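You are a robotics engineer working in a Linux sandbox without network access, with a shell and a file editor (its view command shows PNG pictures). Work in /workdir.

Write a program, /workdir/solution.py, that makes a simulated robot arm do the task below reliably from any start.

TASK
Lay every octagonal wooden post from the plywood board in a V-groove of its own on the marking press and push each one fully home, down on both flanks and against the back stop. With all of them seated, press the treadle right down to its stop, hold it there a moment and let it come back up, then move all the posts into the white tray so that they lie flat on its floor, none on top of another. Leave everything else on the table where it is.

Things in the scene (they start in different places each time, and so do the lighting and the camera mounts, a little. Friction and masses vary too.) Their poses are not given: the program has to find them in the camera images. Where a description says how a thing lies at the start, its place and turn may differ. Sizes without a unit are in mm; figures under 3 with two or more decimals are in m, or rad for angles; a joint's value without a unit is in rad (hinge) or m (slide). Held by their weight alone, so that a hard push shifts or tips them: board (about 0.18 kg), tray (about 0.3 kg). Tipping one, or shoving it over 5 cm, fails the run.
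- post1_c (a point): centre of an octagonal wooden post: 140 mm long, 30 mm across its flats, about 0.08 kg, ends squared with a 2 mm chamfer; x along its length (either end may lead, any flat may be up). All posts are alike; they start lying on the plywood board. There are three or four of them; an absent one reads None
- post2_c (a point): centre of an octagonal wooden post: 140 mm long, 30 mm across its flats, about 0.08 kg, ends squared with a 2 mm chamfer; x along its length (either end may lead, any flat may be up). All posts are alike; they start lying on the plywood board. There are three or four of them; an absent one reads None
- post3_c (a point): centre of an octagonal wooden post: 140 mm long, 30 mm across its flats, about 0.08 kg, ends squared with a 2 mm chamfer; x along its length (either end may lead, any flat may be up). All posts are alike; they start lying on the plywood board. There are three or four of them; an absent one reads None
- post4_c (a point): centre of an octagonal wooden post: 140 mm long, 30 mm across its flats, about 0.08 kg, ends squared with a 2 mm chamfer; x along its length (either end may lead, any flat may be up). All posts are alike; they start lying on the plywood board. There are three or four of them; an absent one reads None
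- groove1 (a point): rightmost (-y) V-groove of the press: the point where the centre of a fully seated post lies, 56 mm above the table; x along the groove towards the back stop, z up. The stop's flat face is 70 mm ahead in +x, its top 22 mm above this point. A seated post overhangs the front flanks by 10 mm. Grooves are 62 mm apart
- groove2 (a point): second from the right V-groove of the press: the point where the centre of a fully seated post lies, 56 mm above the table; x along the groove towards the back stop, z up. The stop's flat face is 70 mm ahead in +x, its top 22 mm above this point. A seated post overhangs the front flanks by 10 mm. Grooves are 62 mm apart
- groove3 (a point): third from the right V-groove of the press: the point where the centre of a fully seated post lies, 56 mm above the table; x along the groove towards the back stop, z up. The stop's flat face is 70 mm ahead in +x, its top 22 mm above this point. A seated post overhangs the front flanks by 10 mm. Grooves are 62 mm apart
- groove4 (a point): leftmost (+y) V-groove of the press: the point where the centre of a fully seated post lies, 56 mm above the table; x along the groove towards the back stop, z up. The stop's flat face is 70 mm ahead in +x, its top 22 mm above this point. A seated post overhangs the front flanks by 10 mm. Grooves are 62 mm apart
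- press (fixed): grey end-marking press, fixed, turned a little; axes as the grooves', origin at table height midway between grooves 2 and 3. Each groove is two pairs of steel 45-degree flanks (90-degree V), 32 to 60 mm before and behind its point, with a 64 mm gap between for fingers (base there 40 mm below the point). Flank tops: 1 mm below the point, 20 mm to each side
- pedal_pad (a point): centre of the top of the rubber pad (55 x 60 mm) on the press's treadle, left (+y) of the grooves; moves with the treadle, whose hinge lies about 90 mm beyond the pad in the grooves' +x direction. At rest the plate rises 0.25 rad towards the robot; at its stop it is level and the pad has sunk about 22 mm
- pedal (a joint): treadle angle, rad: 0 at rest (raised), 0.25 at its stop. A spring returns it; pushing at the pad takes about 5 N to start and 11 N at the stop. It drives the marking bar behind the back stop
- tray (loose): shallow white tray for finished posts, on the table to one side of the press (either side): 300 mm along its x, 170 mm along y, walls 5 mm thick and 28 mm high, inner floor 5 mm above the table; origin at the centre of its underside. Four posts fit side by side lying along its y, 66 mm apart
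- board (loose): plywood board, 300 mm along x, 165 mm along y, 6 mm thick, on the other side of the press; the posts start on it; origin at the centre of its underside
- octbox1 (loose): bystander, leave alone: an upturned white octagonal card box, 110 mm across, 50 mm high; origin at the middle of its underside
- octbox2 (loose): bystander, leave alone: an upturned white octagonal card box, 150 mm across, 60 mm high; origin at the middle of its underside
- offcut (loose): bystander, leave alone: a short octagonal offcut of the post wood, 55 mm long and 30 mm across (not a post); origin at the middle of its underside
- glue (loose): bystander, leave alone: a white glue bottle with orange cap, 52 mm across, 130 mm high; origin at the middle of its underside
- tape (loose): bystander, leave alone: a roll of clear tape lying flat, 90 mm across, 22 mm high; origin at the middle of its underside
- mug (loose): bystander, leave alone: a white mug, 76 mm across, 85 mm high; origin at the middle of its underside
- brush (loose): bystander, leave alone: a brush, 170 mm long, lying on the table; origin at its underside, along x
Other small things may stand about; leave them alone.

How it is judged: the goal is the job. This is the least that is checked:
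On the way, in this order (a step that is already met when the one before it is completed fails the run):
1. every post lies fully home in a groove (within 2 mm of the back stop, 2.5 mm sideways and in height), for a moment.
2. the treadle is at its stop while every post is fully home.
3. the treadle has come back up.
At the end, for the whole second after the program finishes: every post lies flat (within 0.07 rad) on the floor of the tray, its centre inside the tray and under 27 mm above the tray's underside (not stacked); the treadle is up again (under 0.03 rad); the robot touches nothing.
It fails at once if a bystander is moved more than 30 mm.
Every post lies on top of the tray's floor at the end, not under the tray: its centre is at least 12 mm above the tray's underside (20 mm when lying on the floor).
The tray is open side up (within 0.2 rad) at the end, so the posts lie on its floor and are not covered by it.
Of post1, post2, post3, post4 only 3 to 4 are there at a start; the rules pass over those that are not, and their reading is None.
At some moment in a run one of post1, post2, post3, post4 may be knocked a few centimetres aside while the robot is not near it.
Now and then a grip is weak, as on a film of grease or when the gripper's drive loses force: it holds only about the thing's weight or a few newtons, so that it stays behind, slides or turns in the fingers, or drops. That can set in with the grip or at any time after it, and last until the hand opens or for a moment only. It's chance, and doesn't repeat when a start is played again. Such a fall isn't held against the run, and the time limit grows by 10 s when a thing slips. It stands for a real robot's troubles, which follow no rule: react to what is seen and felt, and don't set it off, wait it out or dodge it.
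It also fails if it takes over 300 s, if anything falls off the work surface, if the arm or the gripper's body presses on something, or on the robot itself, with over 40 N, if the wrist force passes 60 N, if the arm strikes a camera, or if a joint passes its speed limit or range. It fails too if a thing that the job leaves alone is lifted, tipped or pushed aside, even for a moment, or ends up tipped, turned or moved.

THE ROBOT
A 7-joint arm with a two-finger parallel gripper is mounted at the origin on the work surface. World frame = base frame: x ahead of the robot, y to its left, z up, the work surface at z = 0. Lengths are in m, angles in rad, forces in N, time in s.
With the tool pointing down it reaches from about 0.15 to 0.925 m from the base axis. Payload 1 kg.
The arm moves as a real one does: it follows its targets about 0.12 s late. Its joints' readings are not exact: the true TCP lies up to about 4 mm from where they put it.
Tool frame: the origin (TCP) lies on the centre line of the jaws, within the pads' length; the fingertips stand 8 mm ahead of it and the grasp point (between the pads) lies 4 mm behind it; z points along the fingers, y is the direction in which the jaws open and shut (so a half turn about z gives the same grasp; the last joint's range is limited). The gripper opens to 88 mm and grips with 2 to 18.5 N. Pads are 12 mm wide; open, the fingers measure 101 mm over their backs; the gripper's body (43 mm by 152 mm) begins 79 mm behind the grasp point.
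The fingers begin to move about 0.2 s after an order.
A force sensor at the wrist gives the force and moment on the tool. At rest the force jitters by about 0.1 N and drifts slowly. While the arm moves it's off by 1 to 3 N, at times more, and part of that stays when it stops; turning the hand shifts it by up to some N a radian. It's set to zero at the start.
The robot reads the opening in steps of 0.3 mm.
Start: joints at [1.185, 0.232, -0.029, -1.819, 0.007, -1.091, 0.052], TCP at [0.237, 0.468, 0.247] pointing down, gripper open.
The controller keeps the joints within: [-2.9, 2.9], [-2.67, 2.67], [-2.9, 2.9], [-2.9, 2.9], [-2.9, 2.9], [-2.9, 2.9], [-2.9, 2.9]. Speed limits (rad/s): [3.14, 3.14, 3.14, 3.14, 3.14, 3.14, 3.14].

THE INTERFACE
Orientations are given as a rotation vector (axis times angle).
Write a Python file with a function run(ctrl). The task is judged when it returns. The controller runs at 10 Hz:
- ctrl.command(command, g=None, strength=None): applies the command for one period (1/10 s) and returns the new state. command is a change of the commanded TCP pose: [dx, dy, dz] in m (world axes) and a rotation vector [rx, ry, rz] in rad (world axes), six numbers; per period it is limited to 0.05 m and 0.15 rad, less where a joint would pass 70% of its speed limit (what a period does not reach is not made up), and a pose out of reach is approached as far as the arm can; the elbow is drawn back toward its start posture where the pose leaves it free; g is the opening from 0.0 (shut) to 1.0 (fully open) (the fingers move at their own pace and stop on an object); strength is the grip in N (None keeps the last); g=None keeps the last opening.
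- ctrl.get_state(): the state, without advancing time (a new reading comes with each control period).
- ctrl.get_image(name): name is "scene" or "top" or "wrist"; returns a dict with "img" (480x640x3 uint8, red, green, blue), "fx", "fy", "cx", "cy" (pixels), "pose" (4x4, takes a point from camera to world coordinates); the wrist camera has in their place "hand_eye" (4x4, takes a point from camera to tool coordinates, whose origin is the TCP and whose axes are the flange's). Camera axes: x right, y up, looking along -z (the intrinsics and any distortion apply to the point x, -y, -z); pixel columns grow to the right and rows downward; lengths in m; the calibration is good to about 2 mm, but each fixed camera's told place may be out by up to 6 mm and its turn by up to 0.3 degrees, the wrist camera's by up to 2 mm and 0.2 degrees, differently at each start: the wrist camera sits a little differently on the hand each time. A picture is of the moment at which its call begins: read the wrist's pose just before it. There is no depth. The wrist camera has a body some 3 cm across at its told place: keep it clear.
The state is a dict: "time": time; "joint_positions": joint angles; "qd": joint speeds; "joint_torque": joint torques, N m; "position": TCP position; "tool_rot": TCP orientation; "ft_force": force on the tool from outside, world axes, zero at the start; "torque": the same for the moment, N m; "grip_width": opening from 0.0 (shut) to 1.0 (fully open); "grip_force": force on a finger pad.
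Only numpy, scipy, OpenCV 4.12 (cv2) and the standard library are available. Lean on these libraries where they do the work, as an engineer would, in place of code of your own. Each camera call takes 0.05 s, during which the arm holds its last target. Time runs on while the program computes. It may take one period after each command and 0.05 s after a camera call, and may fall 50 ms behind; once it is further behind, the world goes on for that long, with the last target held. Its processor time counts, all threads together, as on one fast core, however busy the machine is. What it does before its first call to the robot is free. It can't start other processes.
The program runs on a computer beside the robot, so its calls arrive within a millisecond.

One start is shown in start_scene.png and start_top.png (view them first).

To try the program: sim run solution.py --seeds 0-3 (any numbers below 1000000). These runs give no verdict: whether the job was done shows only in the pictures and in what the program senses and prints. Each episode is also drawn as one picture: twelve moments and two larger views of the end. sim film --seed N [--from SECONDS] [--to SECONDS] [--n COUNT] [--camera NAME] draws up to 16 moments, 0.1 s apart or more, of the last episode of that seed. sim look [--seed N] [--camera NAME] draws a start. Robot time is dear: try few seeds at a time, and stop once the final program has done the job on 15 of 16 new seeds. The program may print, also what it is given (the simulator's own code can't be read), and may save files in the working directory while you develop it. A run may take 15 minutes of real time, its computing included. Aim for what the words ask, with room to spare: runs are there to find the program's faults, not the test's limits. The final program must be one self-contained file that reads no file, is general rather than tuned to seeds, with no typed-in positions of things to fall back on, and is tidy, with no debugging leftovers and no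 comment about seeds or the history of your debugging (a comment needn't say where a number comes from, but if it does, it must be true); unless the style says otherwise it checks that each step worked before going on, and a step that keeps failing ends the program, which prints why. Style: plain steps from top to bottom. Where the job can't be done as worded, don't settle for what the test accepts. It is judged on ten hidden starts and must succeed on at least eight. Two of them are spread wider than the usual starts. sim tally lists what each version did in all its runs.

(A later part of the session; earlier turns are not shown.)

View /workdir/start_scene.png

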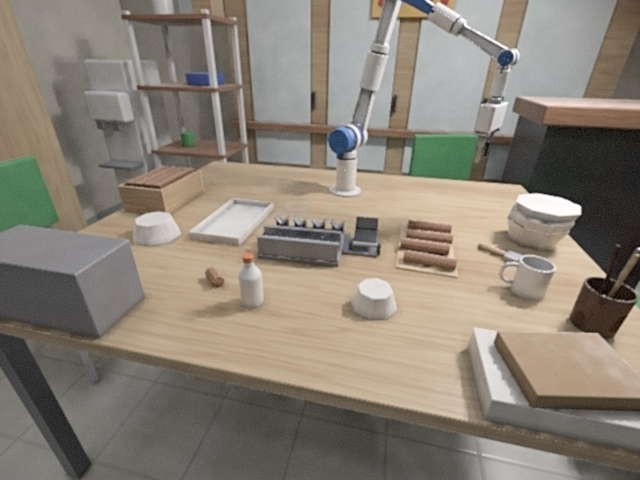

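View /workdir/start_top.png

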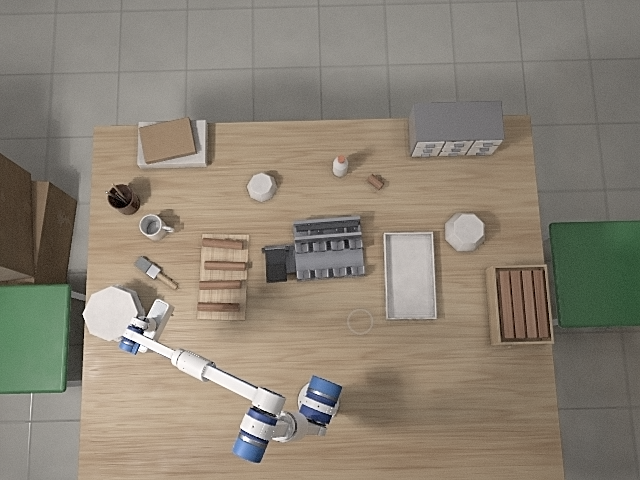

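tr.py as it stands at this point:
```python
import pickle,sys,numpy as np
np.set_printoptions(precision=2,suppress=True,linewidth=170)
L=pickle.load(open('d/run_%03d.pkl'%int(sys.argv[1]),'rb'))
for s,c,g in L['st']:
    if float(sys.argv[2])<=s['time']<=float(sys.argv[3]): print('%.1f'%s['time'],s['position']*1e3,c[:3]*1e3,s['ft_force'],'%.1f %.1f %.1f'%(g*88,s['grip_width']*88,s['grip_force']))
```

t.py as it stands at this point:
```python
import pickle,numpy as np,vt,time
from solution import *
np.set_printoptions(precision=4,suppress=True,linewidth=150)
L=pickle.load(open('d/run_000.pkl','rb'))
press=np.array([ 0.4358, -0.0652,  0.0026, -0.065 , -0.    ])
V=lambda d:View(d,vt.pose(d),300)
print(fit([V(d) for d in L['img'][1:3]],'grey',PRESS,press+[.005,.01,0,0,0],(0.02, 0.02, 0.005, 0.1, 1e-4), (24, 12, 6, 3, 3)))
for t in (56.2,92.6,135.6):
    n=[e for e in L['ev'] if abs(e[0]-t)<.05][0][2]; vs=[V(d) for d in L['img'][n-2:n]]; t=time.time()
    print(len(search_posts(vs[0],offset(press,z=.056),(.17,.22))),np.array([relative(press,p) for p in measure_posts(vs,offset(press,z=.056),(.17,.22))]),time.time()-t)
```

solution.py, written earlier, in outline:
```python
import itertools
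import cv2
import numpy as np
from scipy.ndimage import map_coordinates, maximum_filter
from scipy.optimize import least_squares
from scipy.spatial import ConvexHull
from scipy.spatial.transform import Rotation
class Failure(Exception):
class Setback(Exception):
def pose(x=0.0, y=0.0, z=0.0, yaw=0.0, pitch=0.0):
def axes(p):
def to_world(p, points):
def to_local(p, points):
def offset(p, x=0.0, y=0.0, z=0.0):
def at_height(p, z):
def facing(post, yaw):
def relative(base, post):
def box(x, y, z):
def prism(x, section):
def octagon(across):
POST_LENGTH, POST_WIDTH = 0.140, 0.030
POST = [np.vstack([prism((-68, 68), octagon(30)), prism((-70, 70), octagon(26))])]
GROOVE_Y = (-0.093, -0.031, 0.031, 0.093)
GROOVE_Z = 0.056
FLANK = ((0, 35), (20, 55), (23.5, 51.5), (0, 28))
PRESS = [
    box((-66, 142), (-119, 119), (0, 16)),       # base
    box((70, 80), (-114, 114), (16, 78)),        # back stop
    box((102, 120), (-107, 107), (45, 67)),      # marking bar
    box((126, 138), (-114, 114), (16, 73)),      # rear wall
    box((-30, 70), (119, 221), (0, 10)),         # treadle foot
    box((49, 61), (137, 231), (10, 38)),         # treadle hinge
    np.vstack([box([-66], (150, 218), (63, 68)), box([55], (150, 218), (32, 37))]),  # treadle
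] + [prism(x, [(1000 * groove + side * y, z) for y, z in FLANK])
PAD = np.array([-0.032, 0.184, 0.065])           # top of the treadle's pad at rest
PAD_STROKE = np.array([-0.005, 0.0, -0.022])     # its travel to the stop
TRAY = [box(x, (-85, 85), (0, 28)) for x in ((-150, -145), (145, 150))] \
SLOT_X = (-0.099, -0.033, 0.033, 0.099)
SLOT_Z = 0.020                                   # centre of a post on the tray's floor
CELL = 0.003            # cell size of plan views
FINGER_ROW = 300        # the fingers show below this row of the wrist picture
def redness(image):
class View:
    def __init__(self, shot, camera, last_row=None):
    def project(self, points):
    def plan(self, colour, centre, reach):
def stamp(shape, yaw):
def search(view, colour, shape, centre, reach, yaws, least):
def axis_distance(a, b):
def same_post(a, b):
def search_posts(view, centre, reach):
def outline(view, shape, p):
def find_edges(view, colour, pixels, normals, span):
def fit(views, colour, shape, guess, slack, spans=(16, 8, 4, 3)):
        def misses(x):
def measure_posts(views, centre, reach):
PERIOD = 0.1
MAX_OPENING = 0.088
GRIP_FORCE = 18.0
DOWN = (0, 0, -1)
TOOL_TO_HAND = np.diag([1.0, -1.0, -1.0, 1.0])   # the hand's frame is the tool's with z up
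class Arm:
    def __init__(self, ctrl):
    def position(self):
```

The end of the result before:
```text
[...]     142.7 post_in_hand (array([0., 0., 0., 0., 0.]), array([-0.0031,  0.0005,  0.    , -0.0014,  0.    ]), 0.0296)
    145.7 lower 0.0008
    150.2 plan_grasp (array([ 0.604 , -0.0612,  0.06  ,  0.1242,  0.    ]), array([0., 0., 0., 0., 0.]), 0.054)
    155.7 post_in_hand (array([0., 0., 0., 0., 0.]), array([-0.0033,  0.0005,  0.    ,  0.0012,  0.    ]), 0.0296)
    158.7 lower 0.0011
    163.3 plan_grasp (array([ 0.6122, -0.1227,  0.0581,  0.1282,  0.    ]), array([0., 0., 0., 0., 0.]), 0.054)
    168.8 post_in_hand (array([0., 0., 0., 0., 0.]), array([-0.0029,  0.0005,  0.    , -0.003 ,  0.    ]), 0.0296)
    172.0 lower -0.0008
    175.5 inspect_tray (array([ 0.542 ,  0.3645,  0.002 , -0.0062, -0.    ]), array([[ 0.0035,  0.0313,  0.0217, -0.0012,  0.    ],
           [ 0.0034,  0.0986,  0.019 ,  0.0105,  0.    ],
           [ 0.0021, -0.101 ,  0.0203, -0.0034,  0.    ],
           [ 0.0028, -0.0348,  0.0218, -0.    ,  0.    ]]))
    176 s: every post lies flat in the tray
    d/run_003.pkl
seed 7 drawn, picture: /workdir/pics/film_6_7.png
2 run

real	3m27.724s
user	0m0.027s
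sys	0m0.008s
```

```bash
cd /workdir; python3 tr.py 3 128.5 134 | cut -c1-110; python3 tr.py 3 104 114 | cut -c1-110 | awk 'NR%2==0';  python3 tr.py 3 50 51.5| cut -c1-110; cat > t.py <<'E'
import pickle,numpy as np,vt,time
from solution import *
rows=[]
for n in (477,3,0):
    d=pickle.load(open('d/run_%03d.pkl'%n,'rb'))['img'][0]; v=View(d,d['pose'])
    rows.append(np.hstack([d['img'][110:370,80:570,::-1]]+[np.dstack([np.uint8(np.clip(x,0,1)*255)]*3)[110:370,80:570] for x in (v.red,v.grey)]))
cv2.imwrite('m.png',cv2.resize(np.vstack(rows),None,fx=1.4,fy=1.4))
E
python3 t.py
```

View /workdir/m.png

```text
128.6 [454.46 339.01 120.87] [-5.91 12.45  0.  ] [-0.35 -0.38 -1.33] 0.0 29.9 12.5
128.7 [448.15 352.09 120.84] [-3.63  7.65  0.  ] [-0.77 -0.   -0.88] 0.0 29.9 12.5
128.8 [444.2  360.74 120.72] [-1.22  2.58  0.  ] [-0.18 -0.32 -1.03] 0.0 29.9 12.5
128.9 [442.26 365.33 120.5 ] [0. 0. 0.] [-0.04  0.42 -1.07] 0.0 29.9 12.5
129.1 [442.86 364.94 119.81] [ 0.14  0.66 -2.5 ] [-0.36 -0.03 -0.68] 0.0 29.9 12.5
129.2 [443.21 365.51 117.6 ] [ 0.27  1.33 -5.  ] [-0.08  0.3  -0.87] 0.0 29.9 12.5
129.3 [443.4  366.47 113.45] [ 0.14  0.66 -2.5 ] [-0.16  0.36 -0.52] 0.0 29.9 12.5
129.4 [443.44 367.29 110.03] [ 0.    0.   -3.55] [ 0.    0.04 -0.55] 0.0 29.9 12.5
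129.5 [444.1  368.16 106.28] [ 0.   0.  -9.7] [-0.4   0.02 -0.7 ] 0.0 29.9 12.5
129.6 [445.08 369.08  98.39] [  0.     0.   -13.25] [-0.34 -0.18  0.72] 0.0 29.9 12.5
129.7 [444.34 368.55  85.57] [  0.     0.   -13.25] [-0.25 -0.15 -0.61] 0.0 29.9 12.5
129.8 [443.62 367.9   72.25] [ 0.   0.  -9.7] [-0.34 -0.71 -0.37] 0.0 29.9 12.5
129.9 [443.33 367.46  62.29] [ 0.    0.   -3.55] [ 0.8  -0.38 -1.33] 0.0 29.9 12.5
130.0 [443.34 367.47  57.75] [0. 0. 0.] [-0.11  0.13 -1.17] 0.0 29.9 12.5
130.1 [443.42 367.58  56.54] [ 0.    0.   -3.22] [-0.14  0.07 -0.9 ] 0.0 29.9 12.5
130.2 [443.56 367.69  54.35] [ 0.    0.   -3.22] [-0.29 -0.19 -0.8 ] 0.0 29.9 12.5
130.3 [443.65 367.76  51.21] [ 0.    0.   -3.22] [-0.02  0.45 -1.08] 0.0 29.9 12.5
130.4 [443.75 367.85  47.94] [ 0.    0.   -3.22] [-0.04  0.38 -0.63] 0.0 29.9 12.5
130.5 [443.86 367.95  44.72] [ 0.    0.   -3.22] [-0.46  0.12 -1.02] 0.0 29.9 12.5
130.6 [443.94 368.03  41.53] [ 0.    0.   -3.22] [-0.41  0.58 -1.4 ] 0.0 29.9 12.5
130.7 [443.78 367.9   38.21] [ 0.    0.   -3.22] [-0.05 -0.23 -1.02] 0.0 29.9 12.5
130.8 [443.69 367.82  34.92] [ 0.    0.   -3.22] [-0.16 -0.12 -1.11] 0.0 29.9 12.5
130.9 [443.66 367.79  31.67] [ 0.    0.   -3.22] [ 0.17 -0.16 -0.67] 0.0 29.9 12.5
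131.0 [443.51 367.66  28.83] [0. 0. 0.] [-0.14 -0.13 -1.05] 0.0 29.9 12.5
131.1 [443.26 367.45  27.86] [0. 0. 0.] [-0.21 -0.13 -0.86] 0.0 29.9 12.5
131.2 [443.05 367.25  27.59] [ 0.  0. -1.] [-0.25 -0.1  -0.86] 0.0 29.9 12.5
131.3 [442.84 367.06  26.76] [ 0.  0. -1.] [-0.36 -0.13 -0.77] 0.0 29.9 12.5
131.4 [442.99 367.18  25.84] [ 0.  0. -1.] [-0.11 -0.12 -0.92] 0.0 29.9 12.5
131.5 [443.27 367.42  24.96] [ 0.  0. -1.] [-0.28  0.07 -0.97] 0.0 29.9 12.5
131.6 [443.41 367.56  24.04] [ 0.  0. -1.] [-0.29 -0.19 -0.92] 0.0 29.9 12.5
131.7 [443.49 367.62  23.19] [ 0.  0. -1.] [-0.69 -0.32  1.25] 0.0 29.9 12.5
131.8 [443.82 367.91  22.59] [ 0.  0. -1.] [-0.55 -0.1   1.34] 0.0 29.9 12.5
131.9 [443.82 368.01  21.56] [ 0.  0. -1.] [-0.49  0.01  1.09] 0.0 29.9 12.5
132.0 [443.83 367.98  20.45] [ 0.  0. -1.] [-0.31 -0.03  1.14] 0.0 29.9 12.5
132.1 [443.83 367.91  19.36] [ 0.  0. -1.] [-0.37  0.24  1.18] 0.0 29.9 12.5
132.2 [443.83 367.83  18.29] [ 0.  0. -1.] [-0.05 -0.12  1.22] 0.0 29.9 12.5
132.3 [443.83 367.81  17.24] [ 0.  0. -1.] [-0.05  0.04  1.15] 0.0 29.9 12.5
132.4 [443.82 367.77  16.23] [ 0.  0. -1.] [-0.    0.26  1.17] 0.0 29.9 12.5
132.5 [443.83 367.75  15.23] [ 0.  0. -1.] [0.07 0.13 1.27] 0.0 29.9 12.5
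132.6 [443.83 367.71  14.36] [0. 0. 0.] [0.31 0.16 1.08] 0.0 29.9 12.5
132.7 [443.77 367.69  14.08] [0. 0. 0.] [0.07 0.   1.12] 0.0 29.9 12.5
132.8 [443.73 367.69  14.08] [0. 0. 0.] [0.2  0.1  1.06] 46.0 29.9 12.5
132.9 [443.71 367.7   14.07] [0. 0. 0.] [0.27 0.02 1.12] 46.0 29.9 12.5
133.0 [443.18 367.65  13.72] [0. 0. 0.] [-0.29 -0.13 -0.23] 46.0 40.9 0.0
133.1 [442.98 367.51  13.59] [0. 0. 0.] [-0.22 -0.17  0.06] 46.0 45.2 0.0
133.2 [443.15 367.53  13.72] [0. 0. 0.] [-0.3  -0.07  0.06] 46.0 45.9 0.0
133.3 [443.36 367.63  13.87] [0. 0. 0.] [-0.31 -0.11 -0.03] 46.0 45.9 0.0
133.4 [443.48 367.71  14.06] [0.   0.   4.03] [-0.04  0.22 -0.55] 46.0 45.9 0.0
133.5 [442.82 367.13  17.01] [ 0.    0.   11.49] [-1.08 -0.43 -1.07] 46.0 45.9 0.0
133.6 [442.91 367.13  27.63] [ 0.   0.  17.2] [ 0.87 -0.4  -0.68] 46.0 45.9 0.0
133.7 [443.43 367.56  44.51] [ 0.    0.   20.28] [-0.57  0.05 -1.11] 46.0 45.9 0.0
133.8 [443.79 367.85  64.25] [ 0.    0.   20.28] [-1.99 -0.05  0.51] 46.0 45.9 0.0
133.9 [444.04 368.07  84.25] [ 0.   0.  17.2] [-0.84  0.07 -0.21] 46.0 45.9 0.0
134.0 [444.25 368.26 101.7 ] [ 0.    0.   11.49] [-0.08  0.23 -0.91] 46.0 45.9 0.0
104.1 [543.25 149.38  81.81] [0. 0. 0.] [-0.09 -0.55 -0.05] 0.0 0.3 0.0
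104.3 [543.38 149.48  81.86] [ 0.   0.  -0.8] [ 0.04 -0.59 -0.11] 0.0 0.3 0.0
104.5 [543.65 149.57  80.62] [ 0.   0.  -0.8] [-0.03 -0.57  0.08] 0.0 0.3 0.0
104.7 [543.47 149.5   78.81] [ 0.   0.  -0.8] [ 0.05 -0.64 -0.2 ] 0.0 0.3 0.0
104.9 [543.42 149.48  77.15] [ 0.   0.  -0.8] [-0.42 -0.39 -0.32] 0.0 0.3 0.0
105.1 [543.4  149.47  75.54] [ 0.   0.  -0.8] [-0.3  -0.64 -0.11] 0.0 0.3 0.0
105.3 [543.39 149.46  73.93] [ 0.   0.  -0.8] [ 0.13 -0.66 -0.01] 0.0 0.3 0.0
105.5 [543.44 149.46  72.77] [ 0.   0.  -0.8] [-0.9  -0.61  3.08] 0.0 0.3 1.6
105.7 [543.1  149.41  71.36] [-0.32 -0.04 -1.42] [-2.66 -0.97  6.68] 0.0 0.3 3.0
105.9 [542.18 149.29  68.57] [-0.32 -0.04 -1.42] [-3.09 -0.86  7.53] 0.0 0.3 3.4
106.1 [541.32 149.17  65.76] [-0.32 -0.04 -1.42] [-3.88 -1.23  8.15] 0.0 0.3 3.7
106.3 [540.56 149.06  62.98] [-0.32 -0.04 -1.42] [-3.82 -1.19  8.94] 0.0 0.3 4.1
106.5 [539.88 148.97  60.22] [-0.32 -0.04 -1.42] [-4.66 -0.94  9.39] 0.0 0.3 4.4
106.7 [539.31 148.9   57.68] [0. 0. 0.] [-4.33 -1.1   9.5 ] 0.0 0.3 4.7
106.9 [539.22 148.88  57.23] [-0.09 -0.01 -0.39] [-4.42 -1.04  9.68] 0.0 0.3 4.7
107.1 [539.1  148.87  56.61] [-0.09 -0.01 -0.39] [-4.56 -1.23  9.74] 0.0 0.3 4.8
107.3 [538.96 148.84  55.88] [-0.09 -0.01 -0.39] [-4.54 -1.12 10.17] 0.0 0.3 4.9
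107.5 [538.82 148.83  55.13] [-0.09 -0.01 -0.39] [-4.45 -1.13 10.36] 0.0 0.3 5.0
107.7 [538.69 148.81  54.4 ] [-0.09 -0.01 -0.39] [-4.54 -1.22 10.17] 0.0 0.3 5.1
107.9 [538.58 148.79  53.68] [-0.09 -0.01 -0.39] [-4.74 -0.89 10.34] 0.0 0.3 5.2
108.1 [538.47 148.77  52.96] [-0.09 -0.01 -0.39] [-4.72 -1.15 10.61] 0.0 0.3 5.4
108.3 [538.38 148.76  52.25] [-0.09 -0.01 -0.39] [-4.5  -0.87 10.78] 0.0 0.3 5.5
108.5 [538.28 148.75  51.54] [-0.09 -0.01 -0.39] [-4.73 -1.17 10.84] 0.0 0.3 5.6
108.7 [538.19 148.73  50.82] [-0.09 -0.01 -0.39] [-4.68 -1.14 11.06] 0.0 0.3 5.7
108.9 [538.11 148.71  50.14] [-0.09 -0.01 -0.39] [-4.94 -1.14 12.37] 0.0 0.3 6.3
109.1 [538.13 148.73  50.06] [-0.09 -0.01 -0.39] [-6.14 -1.38 15.42] 0.0 0.3 7.9
109.3 [538.14 148.73  49.98] [-0.09 -0.01 -0.39] [-7.16 -1.56 18.67] 0.0 0.3 9.5
109.5 [538.16 148.73  49.9 ] [-0.09 -0.01 -0.39] [-8.25 -1.5  21.85] 0.0 0.3 11.1
109.7 [538.17 148.72  49.84] [0. 0. 0.] [-9.26 -1.59 24.54] 0.0 0.3 12.4
109.9 [538.17 148.73  49.84] [0. 0. 0.] [-9.16 -1.64 24.54] 0.0 0.3 12.4
110.1 [538.17 148.74  49.84] [0. 0. 0.] [-9.18 -1.6  24.35] 0.0 0.3 12.3
110.3 [538.17 148.73  49.85] [0. 0. 0.] [-9.1  -1.56 24.12] 0.0 0.3 12.3
110.5 [538.17 148.73  49.85] [0. 0. 0.] [-8.86 -1.65 23.85] 0.0 0.3 12.2
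110.7 [538.16 148.73  49.85] [0.54 0.07 2.41] [-8.95 -1.53 24.02] 0.0 0.3 12.1
110.9 [538.08 148.73  50.31] [0.54 0.07 2.41] [-3.14 -0.7  11.02] 0.0 0.3 5.6
111.1 [538.6  148.83  54.09] [0.54 0.07 2.41] [-3.24 -1.9  10.11] 0.0 0.3 5.0
111.3 [539.44 148.96  58.6 ] [0.54 0.07 2.41] [-2.39 -1.59  8.66] 0.0 0.3 4.3
111.5 [540.52 149.15  63.23] [0.54 0.07 2.41] [-1.88 -1.64  7.73] 0.0 0.3 3.8
111.7 [541.84 149.35  67.91] [0.54 0.07 2.41] [-1.29 -1.49  6.1 ] 0.0 0.3 3.2
111.9 [542.71 149.48  70.62] [0. 0. 0.] [-1.08 -1.71  5.83] 0.0 0.3 2.9
112.1 [543.11 149.73  73.04] [-0.  -0.   5.2] [ 0.33 -0.5  -0.1 ] 0.0 0.3 0.2
112.3 [542.22 149.34  79.51] [0. 0. 0.] [-0.07 -0.32 -0.11] 0.0 0.3 0.0
112.5 [543.01 149.03  81.31] [0. 0. 0.] [-0.13 -0.64 -0.27] 0.0 0.3 0.0
112.7 [543.28 148.92  81.4 ] [ 0.   0.  -0.8] [-0.22 -0.61 -0.47] 0.0 0.3 0.0
112.9 [544.05 149.57  80.84] [ 0.   0.  -0.8] [ 0.03 -0.75 -0.19] 0.0 0.3 0.0
113.1 [544.34 149.76  78.8 ] [ 0.   0.  -0.8] [ 0.21 -0.63 -0.61] 0.0 0.3 0.0
113.3 [543.69 149.57  76.58] [ 0.   0.  -0.8] [ 0.03 -0.6  -0.4 ] 0.0 0.3 0.0
113.5 [543.49 149.5   74.81] [ 0.   0.  -0.8] [-0.21 -0.56 -0.25] 0.0 0.3 0.0
113.7 [543.42 149.48  73.17] [ 0.   0.  -0.8] [-0.21 -0.53  0.56] 0.0 0.3 0.2
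113.9 [543.51 149.49  72.65] [0.   0.   3.26] [-1.39 -0.63  4.29] 0.0 0.3 2.0
50.1 [ 656.62 -286.89   35.92] [ 0.  0. -3.] [-0.79 -1.03 -0.1 ] 54.0 53.9 0.0
50.2 [ 656.62 -286.89   32.91] [ 0.  0. -3.] [-1.07 -1.25  0.33] 54.0 53.9 0.0
50.3 [ 656.63 -286.88   29.92] [ 0.  0. -3.] [-0.4  -0.38  0.19] 54.0 53.9 0.0
50.4 [ 656.62 -286.88   26.92] [ 0.  0. -3.] [-0.51 -0.44  0.13] 54.0 53.9 0.0
50.5 [ 656.48 -286.81   24.25] [0. 0. 0.] [-0.94 -0.61  0.05] 54.0 53.9 0.0
50.6 [ 656.48 -286.82   23.48] [0. 0. 0.] [-0.66 -0.43  0.18] 54.0 53.9 0.0
50.7 [ 656.58 -286.88   23.32] [0. 0. 0.] [-0.71 -0.4  -0.1 ] 0.0 53.9 0.0
50.8 [ 656.53 -286.85   23.12] [0. 0. 0.] [-0.73 -0.78 -0.03] 0.0 53.9 0.0
50.9 [ 656.46 -286.8    22.91] [0. 0. 0.] [-0.72 -0.75 -0.03] 0.0 42.6 0.0
51.0 [ 656.34 -286.8    22.77] [0. 0. 0.] [-1.05 -0.46  1.03] 0.0 29.6 18.0
51.1 [ 656.39 -286.82   22.77] [0. 0. 0.] [-0.96 -0.45  0.64] 0.0 29.6 18.0
51.2 [ 656.44 -286.8    23.11] [0.   0.   3.67] [-0.77 -1.   -0.37] 0.0 29.9 2.8
51.3 [ 655.83 -286.43   26.52] [ 0.    0.   10.46] [-0.09 -0.64 -0.45] 0.0 29.9 2.2
51.4 [ 654.93 -286.1    35.73] [ 0.    0.   15.65] [-1.05 -1.05  2.11] 0.0 26.6 2.4
51.5 [ 656.81 -287.36   49.72] [0. 0. 0.] [-1.12 -0.64  1.32] 0.0 4.0 0.0
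```

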